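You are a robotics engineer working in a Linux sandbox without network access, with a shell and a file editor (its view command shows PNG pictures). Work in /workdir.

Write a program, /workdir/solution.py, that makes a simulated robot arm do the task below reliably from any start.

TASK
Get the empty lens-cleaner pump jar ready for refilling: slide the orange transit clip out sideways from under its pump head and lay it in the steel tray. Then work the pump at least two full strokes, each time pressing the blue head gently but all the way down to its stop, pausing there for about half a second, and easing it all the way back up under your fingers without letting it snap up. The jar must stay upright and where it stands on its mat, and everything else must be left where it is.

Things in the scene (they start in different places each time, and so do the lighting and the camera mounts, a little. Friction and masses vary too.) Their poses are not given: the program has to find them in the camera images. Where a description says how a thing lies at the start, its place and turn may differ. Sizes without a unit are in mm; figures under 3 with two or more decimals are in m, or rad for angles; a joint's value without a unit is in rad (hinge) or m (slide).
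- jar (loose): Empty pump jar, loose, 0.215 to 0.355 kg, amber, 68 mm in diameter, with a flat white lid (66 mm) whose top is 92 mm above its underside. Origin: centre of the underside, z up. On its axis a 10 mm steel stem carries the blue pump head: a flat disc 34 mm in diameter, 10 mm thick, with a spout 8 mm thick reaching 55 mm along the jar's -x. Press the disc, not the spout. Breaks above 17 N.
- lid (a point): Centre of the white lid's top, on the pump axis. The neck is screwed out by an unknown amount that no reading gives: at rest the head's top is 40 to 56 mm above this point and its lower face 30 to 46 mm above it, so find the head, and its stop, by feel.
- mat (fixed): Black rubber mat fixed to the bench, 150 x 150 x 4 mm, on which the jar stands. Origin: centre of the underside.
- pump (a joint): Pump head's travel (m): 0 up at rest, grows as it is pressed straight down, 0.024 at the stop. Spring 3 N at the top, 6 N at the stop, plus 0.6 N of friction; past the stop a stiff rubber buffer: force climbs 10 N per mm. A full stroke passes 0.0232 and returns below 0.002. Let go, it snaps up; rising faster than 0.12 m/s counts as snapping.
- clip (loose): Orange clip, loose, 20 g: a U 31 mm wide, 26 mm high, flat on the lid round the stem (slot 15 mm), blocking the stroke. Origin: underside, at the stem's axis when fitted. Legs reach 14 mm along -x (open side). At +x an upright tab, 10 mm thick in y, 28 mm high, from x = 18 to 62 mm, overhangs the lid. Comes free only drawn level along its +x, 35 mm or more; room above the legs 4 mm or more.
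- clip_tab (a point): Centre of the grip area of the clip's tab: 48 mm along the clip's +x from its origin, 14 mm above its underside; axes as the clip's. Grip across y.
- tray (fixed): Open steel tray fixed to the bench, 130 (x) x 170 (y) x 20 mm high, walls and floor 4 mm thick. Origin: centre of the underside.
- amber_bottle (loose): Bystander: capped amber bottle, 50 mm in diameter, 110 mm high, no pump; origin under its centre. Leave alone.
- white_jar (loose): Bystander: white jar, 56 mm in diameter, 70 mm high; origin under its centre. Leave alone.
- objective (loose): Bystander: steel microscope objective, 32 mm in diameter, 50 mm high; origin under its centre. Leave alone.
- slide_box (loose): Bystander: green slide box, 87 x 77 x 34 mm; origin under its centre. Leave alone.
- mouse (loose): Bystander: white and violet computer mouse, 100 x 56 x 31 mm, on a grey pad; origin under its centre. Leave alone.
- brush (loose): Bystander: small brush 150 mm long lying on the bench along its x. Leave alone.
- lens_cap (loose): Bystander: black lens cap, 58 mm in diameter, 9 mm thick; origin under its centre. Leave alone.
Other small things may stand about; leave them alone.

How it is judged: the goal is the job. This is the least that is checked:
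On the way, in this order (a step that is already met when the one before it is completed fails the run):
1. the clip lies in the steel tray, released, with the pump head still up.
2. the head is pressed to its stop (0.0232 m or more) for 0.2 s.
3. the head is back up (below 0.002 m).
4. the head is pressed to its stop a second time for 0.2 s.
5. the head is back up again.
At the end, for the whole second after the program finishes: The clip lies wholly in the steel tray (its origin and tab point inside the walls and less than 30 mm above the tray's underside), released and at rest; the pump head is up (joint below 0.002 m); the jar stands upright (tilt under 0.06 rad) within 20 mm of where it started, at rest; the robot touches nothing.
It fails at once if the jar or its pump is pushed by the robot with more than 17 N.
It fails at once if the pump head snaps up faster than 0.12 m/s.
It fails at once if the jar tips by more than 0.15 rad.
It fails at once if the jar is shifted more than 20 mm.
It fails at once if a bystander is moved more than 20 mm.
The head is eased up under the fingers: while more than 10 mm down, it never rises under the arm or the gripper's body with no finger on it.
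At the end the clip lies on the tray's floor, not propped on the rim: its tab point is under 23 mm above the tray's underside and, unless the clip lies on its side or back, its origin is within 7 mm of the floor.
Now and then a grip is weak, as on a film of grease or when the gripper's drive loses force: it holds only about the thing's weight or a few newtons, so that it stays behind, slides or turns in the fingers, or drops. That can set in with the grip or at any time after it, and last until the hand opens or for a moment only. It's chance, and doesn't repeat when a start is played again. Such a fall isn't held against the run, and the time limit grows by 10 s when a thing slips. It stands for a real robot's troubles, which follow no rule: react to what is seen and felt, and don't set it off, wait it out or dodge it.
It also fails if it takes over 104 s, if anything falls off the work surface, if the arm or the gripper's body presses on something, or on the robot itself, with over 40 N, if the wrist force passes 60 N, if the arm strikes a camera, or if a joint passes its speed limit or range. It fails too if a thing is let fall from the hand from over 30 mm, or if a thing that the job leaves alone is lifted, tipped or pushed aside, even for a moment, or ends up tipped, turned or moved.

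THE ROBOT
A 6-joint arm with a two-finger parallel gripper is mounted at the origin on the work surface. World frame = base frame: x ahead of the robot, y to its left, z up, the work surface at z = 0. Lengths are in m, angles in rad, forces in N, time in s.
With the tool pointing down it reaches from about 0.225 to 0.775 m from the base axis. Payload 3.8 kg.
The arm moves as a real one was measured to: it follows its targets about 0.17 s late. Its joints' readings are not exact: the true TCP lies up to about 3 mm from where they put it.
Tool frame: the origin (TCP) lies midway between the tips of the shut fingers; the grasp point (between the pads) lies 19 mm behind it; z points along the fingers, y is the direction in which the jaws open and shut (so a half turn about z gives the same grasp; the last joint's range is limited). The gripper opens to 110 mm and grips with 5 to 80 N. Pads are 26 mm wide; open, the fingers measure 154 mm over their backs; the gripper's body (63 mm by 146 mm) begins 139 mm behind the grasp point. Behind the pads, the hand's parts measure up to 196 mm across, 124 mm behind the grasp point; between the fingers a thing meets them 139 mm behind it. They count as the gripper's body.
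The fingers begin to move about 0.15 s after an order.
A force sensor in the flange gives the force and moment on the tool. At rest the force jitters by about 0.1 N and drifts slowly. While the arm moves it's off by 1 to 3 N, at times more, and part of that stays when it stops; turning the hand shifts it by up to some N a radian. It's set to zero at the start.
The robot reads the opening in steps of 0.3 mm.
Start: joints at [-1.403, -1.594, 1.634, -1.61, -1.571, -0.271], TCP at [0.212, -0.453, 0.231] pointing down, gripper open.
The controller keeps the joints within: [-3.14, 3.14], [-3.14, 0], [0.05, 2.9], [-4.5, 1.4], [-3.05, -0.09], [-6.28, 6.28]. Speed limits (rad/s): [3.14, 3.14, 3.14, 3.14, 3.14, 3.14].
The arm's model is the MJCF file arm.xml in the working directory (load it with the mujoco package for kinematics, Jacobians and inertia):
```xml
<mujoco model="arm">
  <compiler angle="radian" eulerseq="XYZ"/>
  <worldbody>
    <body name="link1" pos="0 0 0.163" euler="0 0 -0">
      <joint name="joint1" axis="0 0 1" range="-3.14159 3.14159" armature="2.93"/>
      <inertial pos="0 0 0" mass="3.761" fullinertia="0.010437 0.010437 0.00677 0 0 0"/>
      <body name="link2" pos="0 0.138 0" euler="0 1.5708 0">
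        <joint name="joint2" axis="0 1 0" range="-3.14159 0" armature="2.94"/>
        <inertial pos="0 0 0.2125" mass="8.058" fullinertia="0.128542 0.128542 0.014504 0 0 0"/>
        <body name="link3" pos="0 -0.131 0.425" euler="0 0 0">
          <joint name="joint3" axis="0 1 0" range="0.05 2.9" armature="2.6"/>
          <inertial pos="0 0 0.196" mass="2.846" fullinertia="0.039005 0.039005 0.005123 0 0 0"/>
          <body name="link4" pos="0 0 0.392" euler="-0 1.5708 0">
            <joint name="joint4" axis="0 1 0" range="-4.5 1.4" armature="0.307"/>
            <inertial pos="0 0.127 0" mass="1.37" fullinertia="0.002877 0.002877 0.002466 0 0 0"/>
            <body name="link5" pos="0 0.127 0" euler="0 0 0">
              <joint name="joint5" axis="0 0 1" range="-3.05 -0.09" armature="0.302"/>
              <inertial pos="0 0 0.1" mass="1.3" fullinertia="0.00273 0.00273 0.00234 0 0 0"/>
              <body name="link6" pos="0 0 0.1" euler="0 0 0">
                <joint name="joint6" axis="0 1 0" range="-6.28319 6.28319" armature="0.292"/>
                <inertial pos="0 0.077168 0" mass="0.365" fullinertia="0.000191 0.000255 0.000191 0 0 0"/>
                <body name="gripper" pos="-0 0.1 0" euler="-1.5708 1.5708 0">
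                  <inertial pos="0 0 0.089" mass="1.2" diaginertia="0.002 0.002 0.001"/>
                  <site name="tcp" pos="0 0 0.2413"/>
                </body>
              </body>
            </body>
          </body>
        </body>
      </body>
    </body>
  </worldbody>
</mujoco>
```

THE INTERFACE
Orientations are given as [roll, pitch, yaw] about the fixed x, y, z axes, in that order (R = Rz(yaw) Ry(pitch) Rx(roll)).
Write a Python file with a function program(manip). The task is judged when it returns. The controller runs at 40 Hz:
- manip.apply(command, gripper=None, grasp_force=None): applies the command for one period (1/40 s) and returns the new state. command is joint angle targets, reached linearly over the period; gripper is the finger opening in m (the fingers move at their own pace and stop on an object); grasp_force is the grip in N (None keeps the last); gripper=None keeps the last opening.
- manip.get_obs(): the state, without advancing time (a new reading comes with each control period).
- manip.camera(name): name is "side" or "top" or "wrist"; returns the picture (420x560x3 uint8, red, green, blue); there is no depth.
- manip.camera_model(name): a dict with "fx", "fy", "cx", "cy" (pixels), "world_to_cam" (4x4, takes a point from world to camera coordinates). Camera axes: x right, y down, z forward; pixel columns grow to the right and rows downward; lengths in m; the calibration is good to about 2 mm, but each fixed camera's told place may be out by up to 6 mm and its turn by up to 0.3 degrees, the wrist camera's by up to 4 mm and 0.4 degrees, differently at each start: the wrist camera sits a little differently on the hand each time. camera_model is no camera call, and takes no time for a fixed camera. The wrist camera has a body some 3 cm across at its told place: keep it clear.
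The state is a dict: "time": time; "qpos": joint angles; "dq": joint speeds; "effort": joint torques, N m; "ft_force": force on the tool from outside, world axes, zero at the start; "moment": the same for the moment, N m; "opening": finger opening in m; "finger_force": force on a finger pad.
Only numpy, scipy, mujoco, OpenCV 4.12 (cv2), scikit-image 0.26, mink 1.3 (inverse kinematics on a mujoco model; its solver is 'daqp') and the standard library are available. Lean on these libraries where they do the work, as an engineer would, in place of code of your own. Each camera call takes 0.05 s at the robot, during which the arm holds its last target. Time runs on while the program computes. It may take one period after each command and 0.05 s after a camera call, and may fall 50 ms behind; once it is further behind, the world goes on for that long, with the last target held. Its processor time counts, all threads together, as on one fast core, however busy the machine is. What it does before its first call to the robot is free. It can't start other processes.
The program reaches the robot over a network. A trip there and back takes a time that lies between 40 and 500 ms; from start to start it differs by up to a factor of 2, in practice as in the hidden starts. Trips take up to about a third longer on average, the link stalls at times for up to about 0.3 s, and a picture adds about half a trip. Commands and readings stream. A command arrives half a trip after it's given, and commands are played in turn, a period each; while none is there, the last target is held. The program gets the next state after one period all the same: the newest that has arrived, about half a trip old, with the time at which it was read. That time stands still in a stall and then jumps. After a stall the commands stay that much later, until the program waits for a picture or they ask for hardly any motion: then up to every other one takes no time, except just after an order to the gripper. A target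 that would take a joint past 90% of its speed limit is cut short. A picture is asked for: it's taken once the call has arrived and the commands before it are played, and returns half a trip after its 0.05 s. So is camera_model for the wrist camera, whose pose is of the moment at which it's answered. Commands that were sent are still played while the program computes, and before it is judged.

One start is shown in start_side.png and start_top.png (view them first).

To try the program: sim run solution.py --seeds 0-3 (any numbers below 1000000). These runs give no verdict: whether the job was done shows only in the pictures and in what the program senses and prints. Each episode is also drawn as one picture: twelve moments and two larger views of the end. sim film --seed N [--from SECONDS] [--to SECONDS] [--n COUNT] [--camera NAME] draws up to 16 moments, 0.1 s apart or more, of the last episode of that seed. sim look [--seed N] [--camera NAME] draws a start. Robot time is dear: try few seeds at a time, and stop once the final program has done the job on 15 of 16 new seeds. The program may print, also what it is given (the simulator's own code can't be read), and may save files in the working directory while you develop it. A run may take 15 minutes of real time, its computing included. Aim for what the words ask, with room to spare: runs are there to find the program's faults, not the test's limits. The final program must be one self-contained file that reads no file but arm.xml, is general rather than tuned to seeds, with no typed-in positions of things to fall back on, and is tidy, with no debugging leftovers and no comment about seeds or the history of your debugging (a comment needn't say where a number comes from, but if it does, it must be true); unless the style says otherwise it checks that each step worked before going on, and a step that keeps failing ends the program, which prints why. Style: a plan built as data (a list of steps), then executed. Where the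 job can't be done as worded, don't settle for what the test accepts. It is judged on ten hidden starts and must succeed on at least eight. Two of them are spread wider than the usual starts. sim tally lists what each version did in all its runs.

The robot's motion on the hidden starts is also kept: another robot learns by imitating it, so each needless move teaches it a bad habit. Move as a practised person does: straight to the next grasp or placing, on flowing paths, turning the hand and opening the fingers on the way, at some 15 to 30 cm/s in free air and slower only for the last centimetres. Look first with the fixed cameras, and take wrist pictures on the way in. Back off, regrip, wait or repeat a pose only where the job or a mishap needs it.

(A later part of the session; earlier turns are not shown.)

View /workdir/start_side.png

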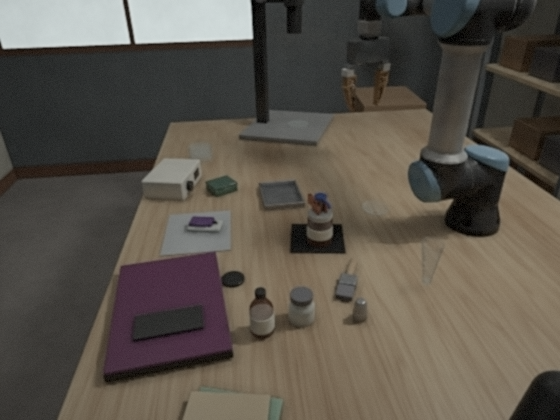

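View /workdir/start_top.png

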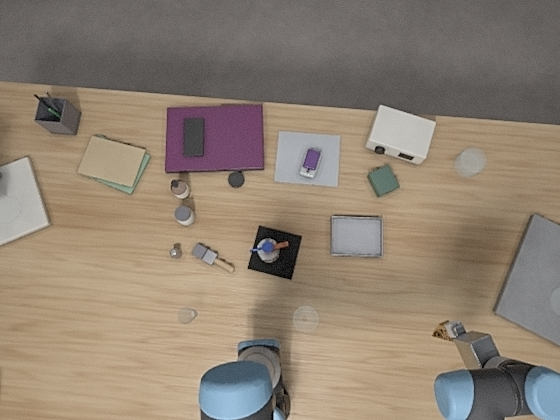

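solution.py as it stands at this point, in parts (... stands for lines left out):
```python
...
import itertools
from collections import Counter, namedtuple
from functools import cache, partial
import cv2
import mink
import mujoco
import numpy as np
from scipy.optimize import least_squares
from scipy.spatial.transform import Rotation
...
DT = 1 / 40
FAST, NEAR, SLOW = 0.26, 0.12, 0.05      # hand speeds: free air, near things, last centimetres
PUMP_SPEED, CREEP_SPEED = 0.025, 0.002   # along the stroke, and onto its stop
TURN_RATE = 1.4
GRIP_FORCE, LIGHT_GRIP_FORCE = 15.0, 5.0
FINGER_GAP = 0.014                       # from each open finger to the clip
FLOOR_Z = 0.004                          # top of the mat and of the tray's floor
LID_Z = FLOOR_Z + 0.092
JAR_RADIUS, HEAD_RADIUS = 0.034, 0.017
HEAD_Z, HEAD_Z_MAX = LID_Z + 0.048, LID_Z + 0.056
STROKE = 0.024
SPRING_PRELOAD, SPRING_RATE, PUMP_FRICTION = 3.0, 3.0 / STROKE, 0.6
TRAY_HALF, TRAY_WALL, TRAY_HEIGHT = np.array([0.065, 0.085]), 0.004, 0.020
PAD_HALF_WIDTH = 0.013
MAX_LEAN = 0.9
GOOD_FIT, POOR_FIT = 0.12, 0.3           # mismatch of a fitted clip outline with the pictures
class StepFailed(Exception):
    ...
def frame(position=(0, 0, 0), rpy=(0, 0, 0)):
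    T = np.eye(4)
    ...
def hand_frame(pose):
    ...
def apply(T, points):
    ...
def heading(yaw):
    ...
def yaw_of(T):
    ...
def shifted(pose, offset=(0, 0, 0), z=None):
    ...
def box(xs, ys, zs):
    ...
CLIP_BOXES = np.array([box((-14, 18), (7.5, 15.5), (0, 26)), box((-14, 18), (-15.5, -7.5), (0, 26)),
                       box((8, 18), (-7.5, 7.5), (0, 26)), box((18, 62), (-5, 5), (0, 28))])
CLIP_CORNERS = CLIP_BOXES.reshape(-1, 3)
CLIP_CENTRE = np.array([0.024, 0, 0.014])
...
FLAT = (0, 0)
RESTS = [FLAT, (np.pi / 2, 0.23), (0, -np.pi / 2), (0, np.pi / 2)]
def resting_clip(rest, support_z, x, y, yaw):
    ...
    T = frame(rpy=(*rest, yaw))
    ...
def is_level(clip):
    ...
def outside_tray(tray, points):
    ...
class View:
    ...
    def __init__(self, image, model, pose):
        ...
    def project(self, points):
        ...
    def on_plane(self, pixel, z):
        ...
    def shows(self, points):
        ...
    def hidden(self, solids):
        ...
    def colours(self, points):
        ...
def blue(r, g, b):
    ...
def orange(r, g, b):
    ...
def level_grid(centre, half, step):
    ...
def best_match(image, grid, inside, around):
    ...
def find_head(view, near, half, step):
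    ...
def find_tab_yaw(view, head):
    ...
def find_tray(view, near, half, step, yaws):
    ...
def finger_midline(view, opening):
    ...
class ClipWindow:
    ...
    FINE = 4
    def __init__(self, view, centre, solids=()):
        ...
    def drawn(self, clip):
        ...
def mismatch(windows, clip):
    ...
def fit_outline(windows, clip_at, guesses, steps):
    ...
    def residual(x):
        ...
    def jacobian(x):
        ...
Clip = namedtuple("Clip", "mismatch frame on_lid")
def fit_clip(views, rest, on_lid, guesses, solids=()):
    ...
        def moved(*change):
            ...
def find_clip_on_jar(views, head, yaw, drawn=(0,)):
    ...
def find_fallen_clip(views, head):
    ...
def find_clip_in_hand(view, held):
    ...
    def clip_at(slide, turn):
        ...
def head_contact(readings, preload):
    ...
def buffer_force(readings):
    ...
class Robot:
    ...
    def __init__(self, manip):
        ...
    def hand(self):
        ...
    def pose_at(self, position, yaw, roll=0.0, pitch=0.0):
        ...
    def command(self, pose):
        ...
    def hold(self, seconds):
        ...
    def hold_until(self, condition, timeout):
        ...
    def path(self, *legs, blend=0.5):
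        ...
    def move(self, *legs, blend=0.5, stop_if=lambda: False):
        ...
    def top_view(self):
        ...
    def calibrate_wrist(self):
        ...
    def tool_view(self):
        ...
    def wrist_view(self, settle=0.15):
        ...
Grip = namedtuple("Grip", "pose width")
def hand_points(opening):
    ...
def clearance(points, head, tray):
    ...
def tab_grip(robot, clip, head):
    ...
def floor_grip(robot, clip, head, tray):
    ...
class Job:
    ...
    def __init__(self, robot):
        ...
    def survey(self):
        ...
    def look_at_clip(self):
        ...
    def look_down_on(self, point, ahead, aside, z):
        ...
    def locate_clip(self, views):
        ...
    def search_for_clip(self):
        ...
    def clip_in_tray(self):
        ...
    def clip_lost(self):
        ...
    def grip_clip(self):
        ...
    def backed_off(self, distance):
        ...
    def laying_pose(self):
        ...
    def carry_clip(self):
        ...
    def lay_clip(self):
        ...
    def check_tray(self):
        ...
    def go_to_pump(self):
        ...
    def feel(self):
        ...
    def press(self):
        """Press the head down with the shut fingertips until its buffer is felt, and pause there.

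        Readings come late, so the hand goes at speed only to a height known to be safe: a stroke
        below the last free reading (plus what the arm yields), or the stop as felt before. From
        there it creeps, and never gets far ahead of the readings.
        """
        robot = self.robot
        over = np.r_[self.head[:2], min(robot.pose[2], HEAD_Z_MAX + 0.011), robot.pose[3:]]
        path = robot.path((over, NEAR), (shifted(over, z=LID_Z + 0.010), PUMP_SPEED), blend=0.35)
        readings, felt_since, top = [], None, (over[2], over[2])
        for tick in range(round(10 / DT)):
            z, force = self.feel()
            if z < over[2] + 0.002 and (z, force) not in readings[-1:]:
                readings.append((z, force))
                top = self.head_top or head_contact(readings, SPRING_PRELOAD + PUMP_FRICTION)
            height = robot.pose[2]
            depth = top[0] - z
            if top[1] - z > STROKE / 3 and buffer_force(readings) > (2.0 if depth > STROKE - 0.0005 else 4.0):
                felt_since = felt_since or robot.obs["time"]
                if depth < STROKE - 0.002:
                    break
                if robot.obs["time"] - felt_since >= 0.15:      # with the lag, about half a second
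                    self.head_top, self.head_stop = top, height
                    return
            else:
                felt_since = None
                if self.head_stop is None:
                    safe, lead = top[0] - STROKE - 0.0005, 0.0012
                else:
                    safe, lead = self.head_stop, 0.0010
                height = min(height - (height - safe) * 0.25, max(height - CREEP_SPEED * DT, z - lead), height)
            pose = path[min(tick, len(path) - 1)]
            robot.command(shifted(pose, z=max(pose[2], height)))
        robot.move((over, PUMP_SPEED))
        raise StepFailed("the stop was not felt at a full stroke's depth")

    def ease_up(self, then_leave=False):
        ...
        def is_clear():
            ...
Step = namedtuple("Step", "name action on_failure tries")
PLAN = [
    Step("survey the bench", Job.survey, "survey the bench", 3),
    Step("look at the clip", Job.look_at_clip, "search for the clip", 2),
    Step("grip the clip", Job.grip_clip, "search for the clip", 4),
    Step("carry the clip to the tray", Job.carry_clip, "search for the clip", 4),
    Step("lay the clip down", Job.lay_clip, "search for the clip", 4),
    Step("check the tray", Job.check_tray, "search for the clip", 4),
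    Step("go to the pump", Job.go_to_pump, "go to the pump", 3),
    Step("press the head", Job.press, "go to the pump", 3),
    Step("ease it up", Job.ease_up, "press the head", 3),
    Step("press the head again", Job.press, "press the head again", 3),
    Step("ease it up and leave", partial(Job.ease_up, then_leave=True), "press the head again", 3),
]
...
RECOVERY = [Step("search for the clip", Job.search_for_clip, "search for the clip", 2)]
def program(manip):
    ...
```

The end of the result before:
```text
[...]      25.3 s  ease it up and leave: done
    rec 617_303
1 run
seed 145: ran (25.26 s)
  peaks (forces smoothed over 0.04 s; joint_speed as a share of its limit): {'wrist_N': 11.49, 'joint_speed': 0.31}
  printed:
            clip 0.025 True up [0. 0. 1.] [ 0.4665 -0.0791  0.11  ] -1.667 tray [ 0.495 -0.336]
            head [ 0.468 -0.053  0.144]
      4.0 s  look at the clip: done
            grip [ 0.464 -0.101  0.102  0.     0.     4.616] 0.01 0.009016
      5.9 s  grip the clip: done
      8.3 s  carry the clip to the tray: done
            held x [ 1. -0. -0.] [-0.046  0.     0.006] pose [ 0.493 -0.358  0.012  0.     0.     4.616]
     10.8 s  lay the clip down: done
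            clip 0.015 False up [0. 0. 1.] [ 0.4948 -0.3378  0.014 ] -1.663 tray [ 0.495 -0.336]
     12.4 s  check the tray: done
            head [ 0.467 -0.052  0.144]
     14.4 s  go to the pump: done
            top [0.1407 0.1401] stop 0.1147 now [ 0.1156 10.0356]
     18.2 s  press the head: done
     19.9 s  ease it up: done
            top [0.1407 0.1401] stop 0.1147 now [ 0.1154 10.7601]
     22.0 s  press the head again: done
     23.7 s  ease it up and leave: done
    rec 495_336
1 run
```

```bash
cd /workdir; python dev/plot.py press,ease 536_260 495_336
```

View /tmp/p.png

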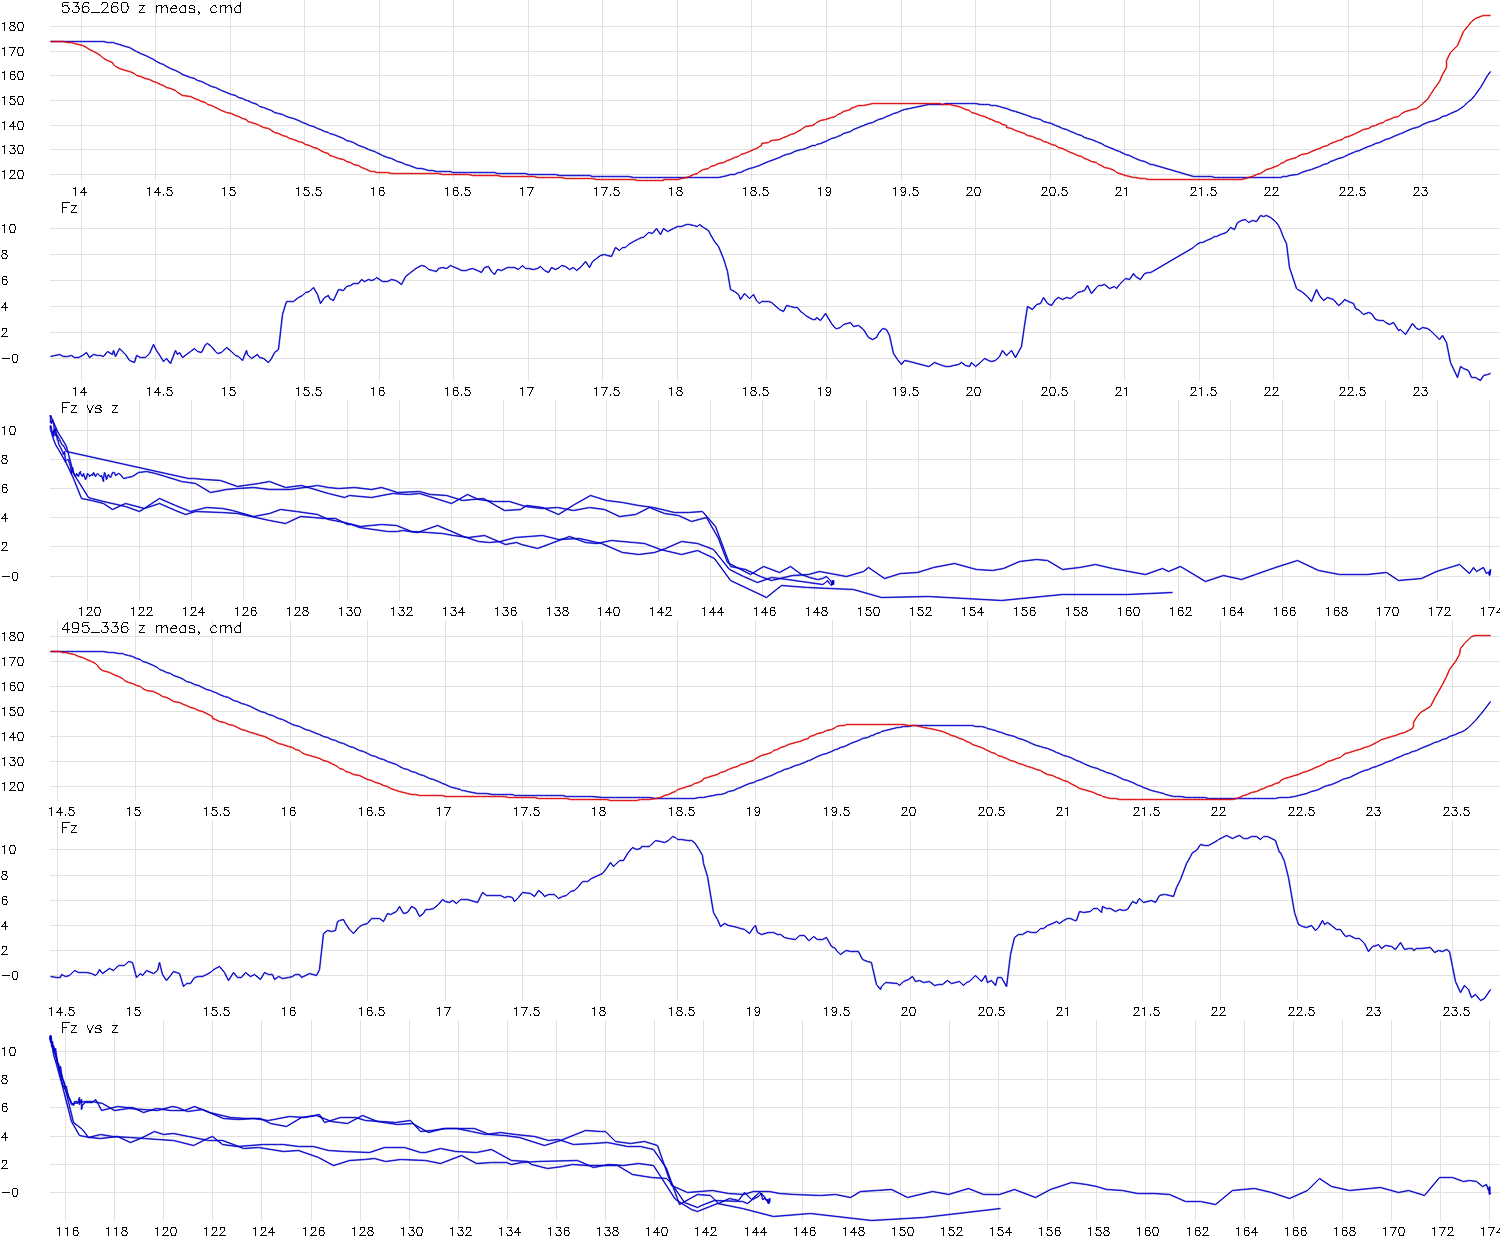

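```bash
cd /workdir; python - <<'E'
s=open('solution.py').read()
def rep(a,b):
    global s
    assert s.count(a)==1,(s.count(a),a)
    s=s.replace(a,b)
rep('''felt_since >= 0.15:      # with the lag, about half a second
                    self.head_top, self.head_stop = top, height
''','''felt_since >= 0.07:      # with the lag and the easing, about half a second
                    print(f"{'':9}at the stop: {depth * 1000:.1f} mm below first touch, {force - readings[0][1]:.1f} N")
                    self.head_top, self.head_stop = top, height
''')
open('solution.py','w').write(s)
E
awk 'length>120' solution.py; sim run solution.py --seeds 1000-1007 > dev/final_a.txt; grep -v "drawn\|printed\|: done" dev/final_a.txt; grep -c "leave: done" dev/final_a.txt; grep drawn dev/final_a.txt
```

```text
seed 1000: ran (26.57 s)
  peaks (forces smoothed over 0.04 s; joint_speed as a share of its limit): {'wrist_N': 11.14, 'joint_speed': 0.22}
             at the stop: 25.5 mm below first touch, 9.6 N
             at the stop: 25.6 mm below first touch, 10.9 N
seed 1001: ran (24.07 s)
  peaks (forces smoothed over 0.04 s; joint_speed as a share of its limit): {'wrist_N': 11.89, 'joint_speed': 0.31}
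             at the stop: 25.1 mm below first touch, 10.1 N
             at the stop: 25.3 mm below first touch, 11.5 N
seed 1002: ran (24.04 s)
  peaks (forces smoothed over 0.04 s; joint_speed as a share of its limit): {'wrist_N': 10.6, 'joint_speed': 0.22}
             at the stop: 25.0 mm below first touch, 9.4 N
             at the stop: 25.1 mm below first touch, 10.3 N
seed 1003: ran (22.65 s)
  peaks (forces smoothed over 0.04 s; joint_speed as a share of its limit): {'wrist_N': 11.39, 'joint_speed': 0.3}
             at the stop: 25.2 mm below first touch, 10.1 N
             at the stop: 25.3 mm below first touch, 10.5 N
seed 1004: ran (24.78 s)
  peaks (forces smoothed over 0.04 s; joint_speed as a share of its limit): {'wrist_N': 10.29, 'joint_speed': 0.26}
             at the stop: 25.9 mm below first touch, 9.2 N
             at the stop: 26.0 mm below first touch, 10.3 N
seed 1005: ran (24.23 s)
  peaks (forces smoothed over 0.04 s; joint_speed as a share of its limit): {'wrist_N': 11.41, 'joint_speed': 0.3}
             at the stop: 25.4 mm below first touch, 8.8 N
             at the stop: 25.7 mm below first touch, 11.4 N
seed 1006: ran (24.03 s)
  peaks (forces smoothed over 0.04 s; joint_speed as a share of its limit): {'wrist_N': 10.34, 'joint_speed': 0.23}
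             at the stop: 26.0 mm below first touch, 9.5 N
             at the stop: 26.2 mm below first touch, 10.2 N
seed 1007: ran (24.07 s)
  peaks (forces smoothed over 0.04 s; joint_speed as a share of its limit): {'wrist_N': 11.22, 'joint_speed': 0.3}
             at the stop: 25.4 mm below first touch, 10.0 N
             at the stop: 25.4 mm below first touch, 10.6 N
8 run
8
seed 1000 drawn, picture: /workdir/pics/film_54_1000.png
seed 1001 drawn, picture: /workdir/pics/film_54_1001.png
seed 1002 drawn, picture: /workdir/pics/film_54_1002.png
seed 1003 drawn, picture: /workdir/pics/film_54_1003.png
seed 1004 drawn, picture: /workdir/pics/film_54_1004.png
seed 1005 drawn, picture: /workdir/pics/film_54_1005.png
seed 1006 drawn, picture: /workdir/pics/film_54_1006.png
seed 1007 drawn, picture: /workdir/pics/film_54_1007.png
```

```bash
cd /workdir; sim run solution.py --seeds 1008-1015 > dev/final_b.txt; grep -v "drawn\|printed\|: done" dev/final_b.txt; grep -c "leave: done" dev/final_b.txt; python - <<'E'
import cv2,glob,numpy as np
for n,r in (('a',range(1000,1008)),('b',range(1008,1016))):
    t=[cv2.resize(cv2.imread(sorted(glob.glob(f'pics/film_*_{s}.png'))[-1])[675:],None,fx=.75,fy=.75,interpolation=cv2.INTER_AREA) for s in r]
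    cv2.imwrite(f'/tmp/end_{n}.png',np.vstack([np.hstack(t[i:i+2]) for i in range(0,8,2)]))
E
```

View /tmp/end_a.png

View /tmp/end_b.png

```text
seed 1008: ran (23.11 s)
  peaks (forces smoothed over 0.04 s; joint_speed as a share of its limit): {'wrist_N': 10.85, 'joint_speed': 0.21}
             at the stop: 25.8 mm below first touch, 9.0 N
             at the stop: 25.9 mm below first touch, 10.4 N
seed 1009: ran (23.81 s)
  peaks (forces smoothed over 0.04 s; joint_speed as a share of its limit): {'wrist_N': 10.49, 'joint_speed': 0.25}
             at the stop: 24.9 mm below first touch, 9.2 N
             at the stop: 25.0 mm below first touch, 10.4 N
seed 1010: ran (25.0 s)
  peaks (forces smoothed over 0.04 s; joint_speed as a share of its limit): {'wrist_N': 11.48, 'joint_speed': 0.3}
             at the stop: 25.4 mm below first touch, 10.3 N
             at the stop: 25.5 mm below first touch, 11.0 N
seed 1011: ran (26.24 s, 0.05 s of it while the program computed)
  peaks (forces smoothed over 0.04 s; joint_speed as a share of its limit): {'wrist_N': 11.27, 'joint_speed': 0.29}
             at the stop: 25.4 mm below first touch, 9.6 N
             at the stop: 25.5 mm below first touch, 11.4 N
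seed 1012: ran (24.14 s)
  peaks (forces smoothed over 0.04 s; joint_speed as a share of its limit): {'wrist_N': 10.14, 'joint_speed': 0.24}
             at the stop: 26.7 mm below first touch, 10.2 N
             at the stop: 26.8 mm below first touch, 9.6 N
seed 1013: ran (24.47 s)
  peaks (forces smoothed over 0.04 s; joint_speed as a share of its limit): {'wrist_N': 10.35, 'joint_speed': 0.3}
             at the stop: 25.4 mm below first touch, 9.9 N
             at the stop: 25.5 mm below first touch, 9.8 N
seed 1014: ran (24.55 s, 0.07 s of it while the program computed)
  peaks (forces smoothed over 0.04 s; joint_speed as a share of its limit): {'wrist_N': 10.08, 'joint_speed': 0.31}
             at the stop: 26.0 mm below first touch, 8.8 N
             at the stop: 26.1 mm below first touch, 10.6 N
seed 1015: ran (26.22 s)
  peaks (forces smoothed over 0.04 s; joint_speed as a share of its limit): {'wrist_N': 11.54, 'joint_speed': 0.27}
             at the stop: 25.1 mm below first touch, 9.2 N
             at the stop: 25.2 mm below first touch, 10.9 N
8 run
8
```

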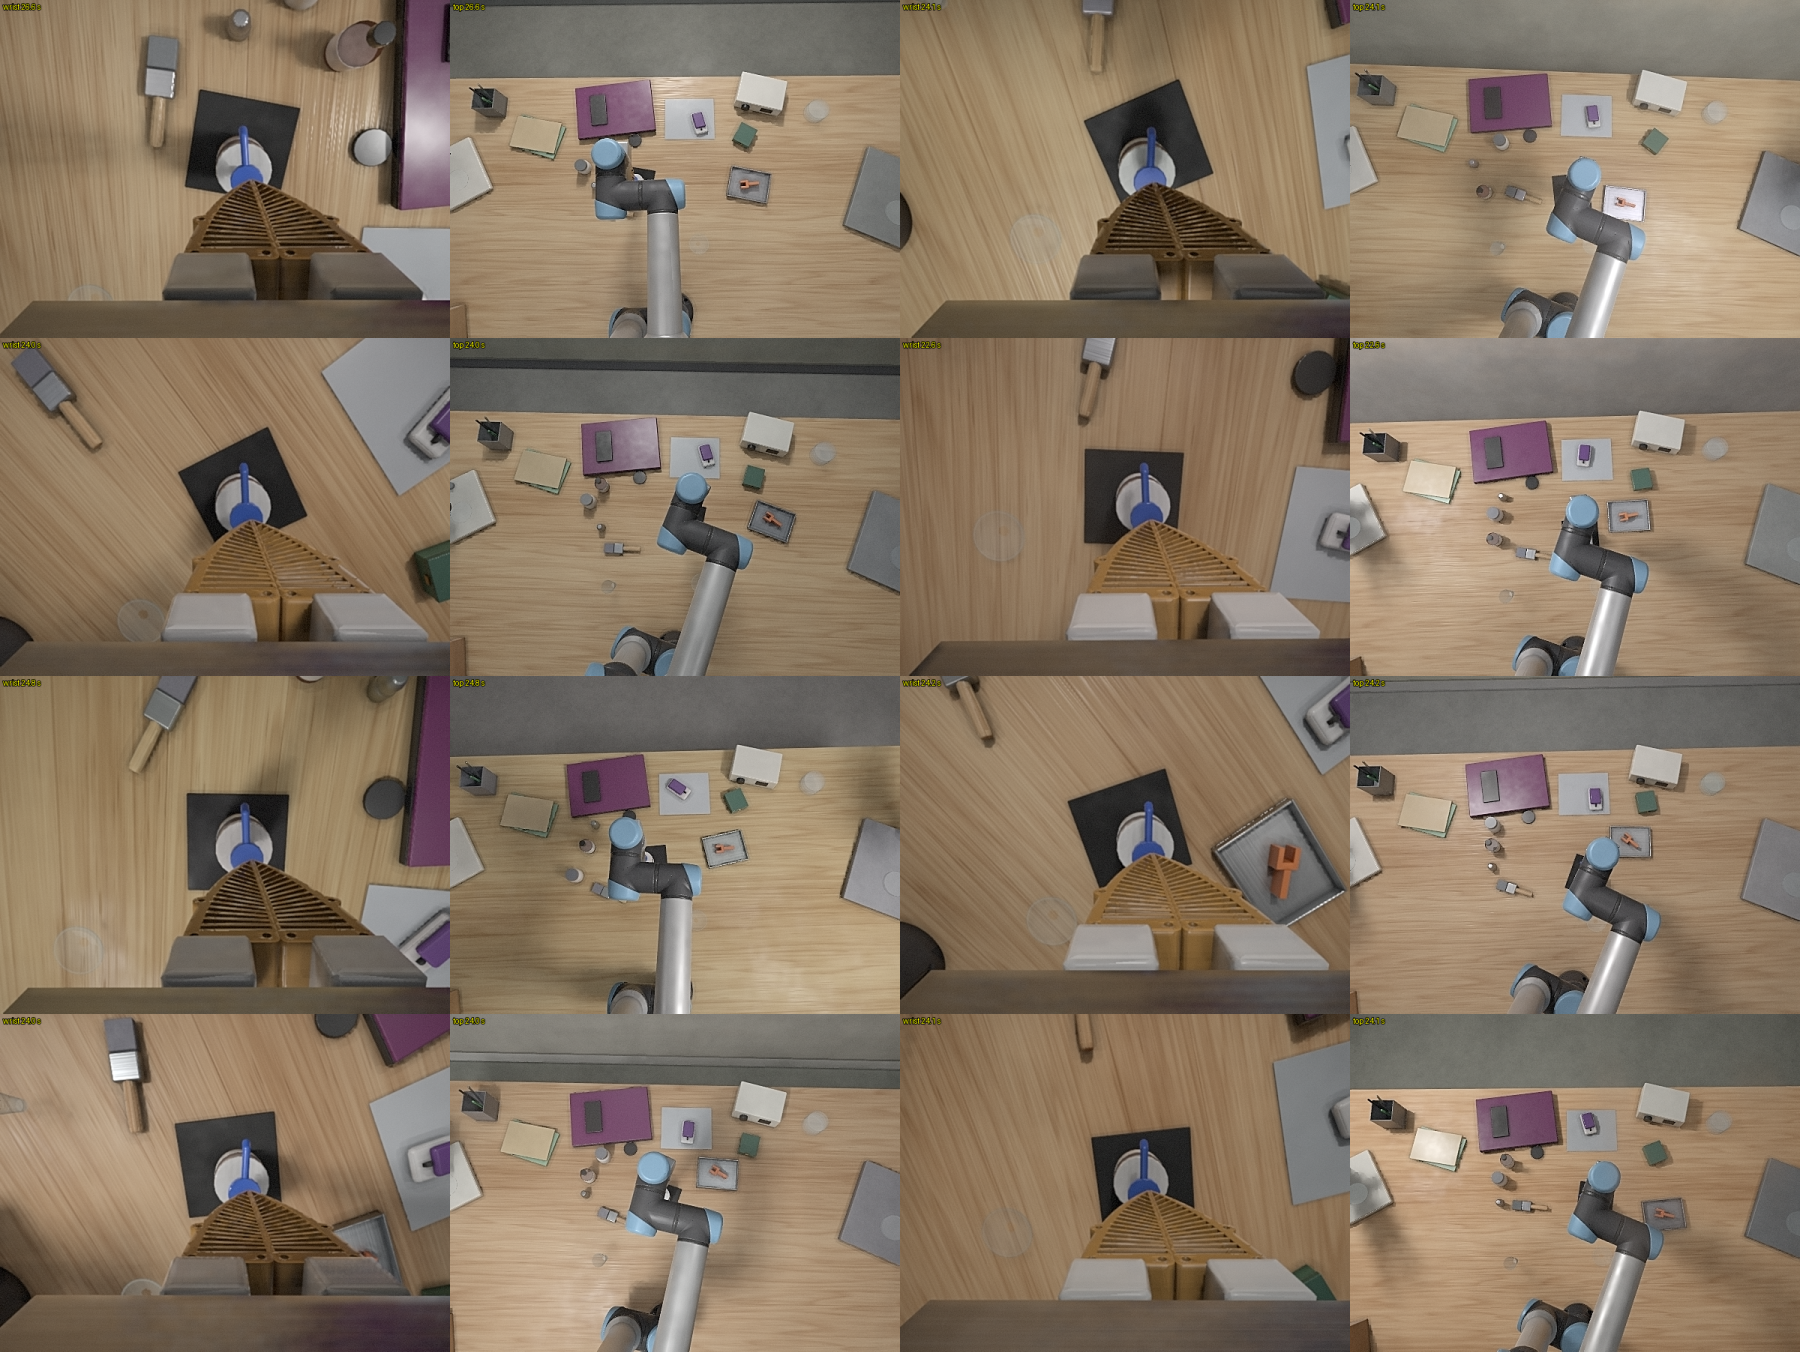

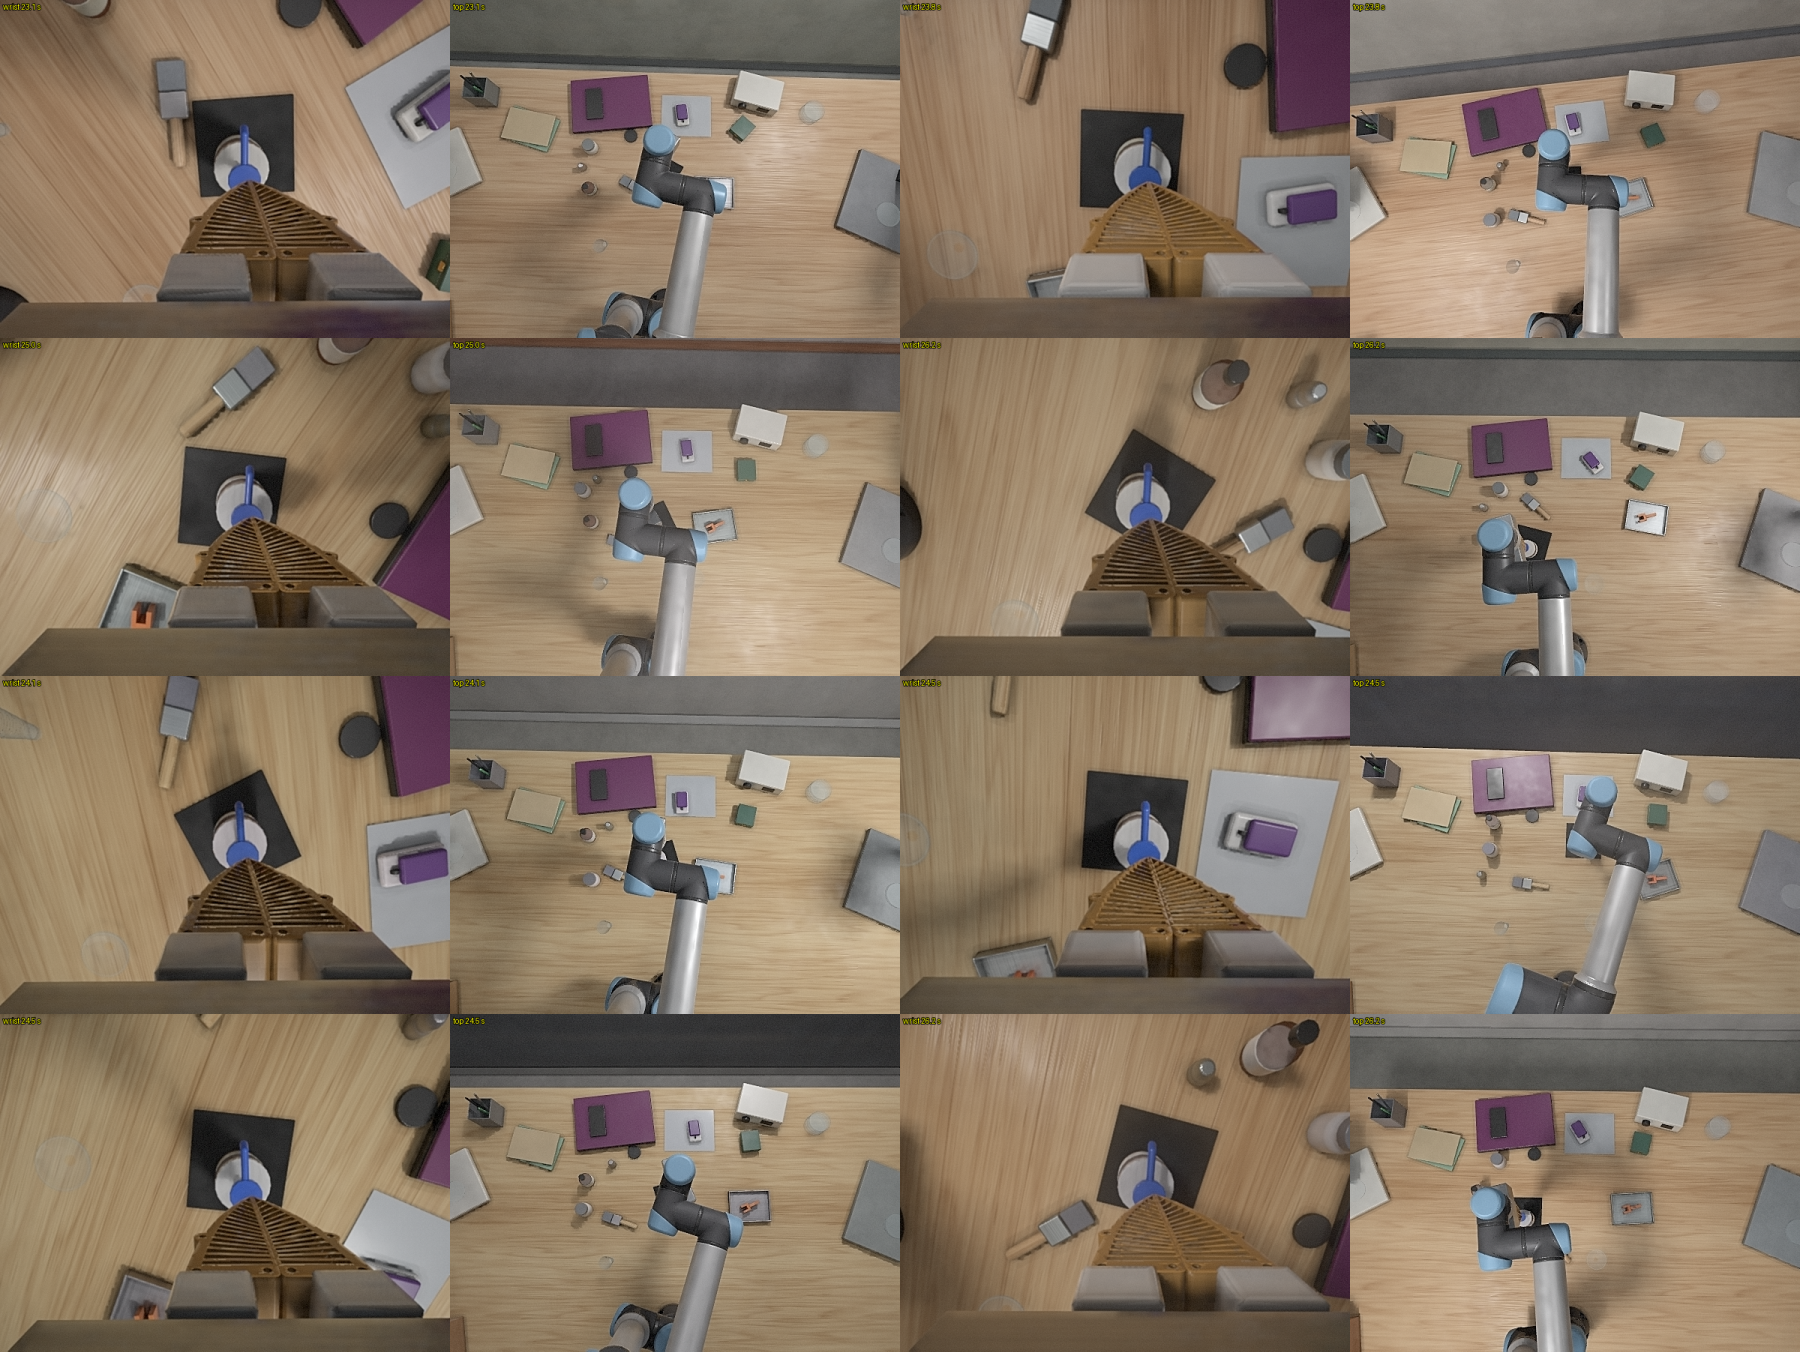

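```bash
cd /workdir; sim tally; sed -n 1,45p solution.py; grep -n -i "seed\|pickle\|open(" solution.py; wc -l solution.py
```

```text
version 1, dev/probe0.py: 8 runs, on seeds 0-7; peak wrist force 0 N, highest fall 0 mm, largest shift of a thing to be left alone 0 mm
version 2, dev/probe1.py: 6 runs, on seeds 0-5; peak wrist force 1 N, highest fall 0 mm, largest shift of a thing to be left alone 0 mm
version 3, dev/run.py: 2 runs, on seeds 0-1; peak wrist force 6 N, highest fall 0 mm, largest shift of a thing to be left alone 0 mm
version 4, dev/run.py: 4 runs, on seeds 2-5; peak wrist force 11 N, highest fall 0 mm, largest shift of a thing to be left alone 0 mm
version 5, dev/runf.py: 6 runs, on seeds 0-5; peak wrist force 60 N, highest fall 69 mm, largest shift of a thing to be left alone 0 mm
version 6, dev/runf.py: 6 runs, on seeds 0-5; peak wrist force 2 N, highest fall 51 mm, largest shift of a thing to be left alone 0 mm
version 7, dev/runf.py: 6 runs, on seeds 0-5; peak wrist force 19 N, highest fall 30 mm, largest shift of a thing to be left alone 0 mm
version 8, dev/runf.py: 4 runs, on seeds 0-3; peak wrist force 19 N, highest fall 23 mm, largest shift of a thing to be left alone 0 mm
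version 9, dev/run.py: 4 runs, on seeds 103,119,143,145; peak wrist force 12 N, highest fall 0 mm, largest shift of a thing to be left alone 0 mm
version 10, solution.py as it stands: 16 runs, on seeds 1000-1015; peak wrist force 12 N, highest fall 3 mm, largest shift of a thing to be left alone 0 mm
"""Draw the transit clip from a pump jar, lay it in the tray, and work the pump twice.

The top camera finds jar and tray, the wrist camera the clip and the pump head, and the
force sensor the head's height and its stop. The job is the list PLAN at the end.
A hand pose is [x, y, z, roll, pitch, yaw], with roll = pitch = 0 for fingers straight down.
"""
import itertools
from collections import Counter, namedtuple
from functools import cache, partial

import cv2
import mink
import mujoco
import numpy as np
from scipy.optimize import least_squares
from scipy.spatial.transform import Rotation

cv2.setNumThreads(1)

DT = 1 / 40
FAST, NEAR, SLOW = 0.26, 0.12, 0.05      # hand speeds: free air, near things, last centimetres
PUMP_SPEED, CREEP_SPEED = 0.025, 0.002   # along the stroke, and onto its stop
TURN_RATE = 1.4
GRIP_FORCE, LIGHT_GRIP_FORCE = 15.0, 5.0
FINGER_GAP = 0.014                       # from each open finger to the clip

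FLOOR_Z = 0.004                          # top of the mat and of the tray's floor
LID_Z = FLOOR_Z + 0.092
JAR_RADIUS, HEAD_RADIUS = 0.034, 0.017
HEAD_Z, HEAD_Z_MAX = LID_Z + 0.048, LID_Z + 0.056
STROKE = 0.024
SPRING_PRELOAD, SPRING_RATE, PUMP_FRICTION = 3.0, 3.0 / STROKE, 0.6
TRAY_HALF, TRAY_WALL, TRAY_HEIGHT = np.array([0.065, 0.085]), 0.004, 0.020
PAD_HALF_WIDTH = 0.013
MAX_LEAN = 0.9
GOOD_FIT, POOR_FIT = 0.12, 0.3           # mismatch of a fitted clip outline with the pictures


class StepFailed(Exception):
    """A step's check did not pass."""


# ---------------------------------------------------------------- geometry

def frame(position=(0, 0, 0), rpy=(0, 0, 0)):
795 solution.py
```

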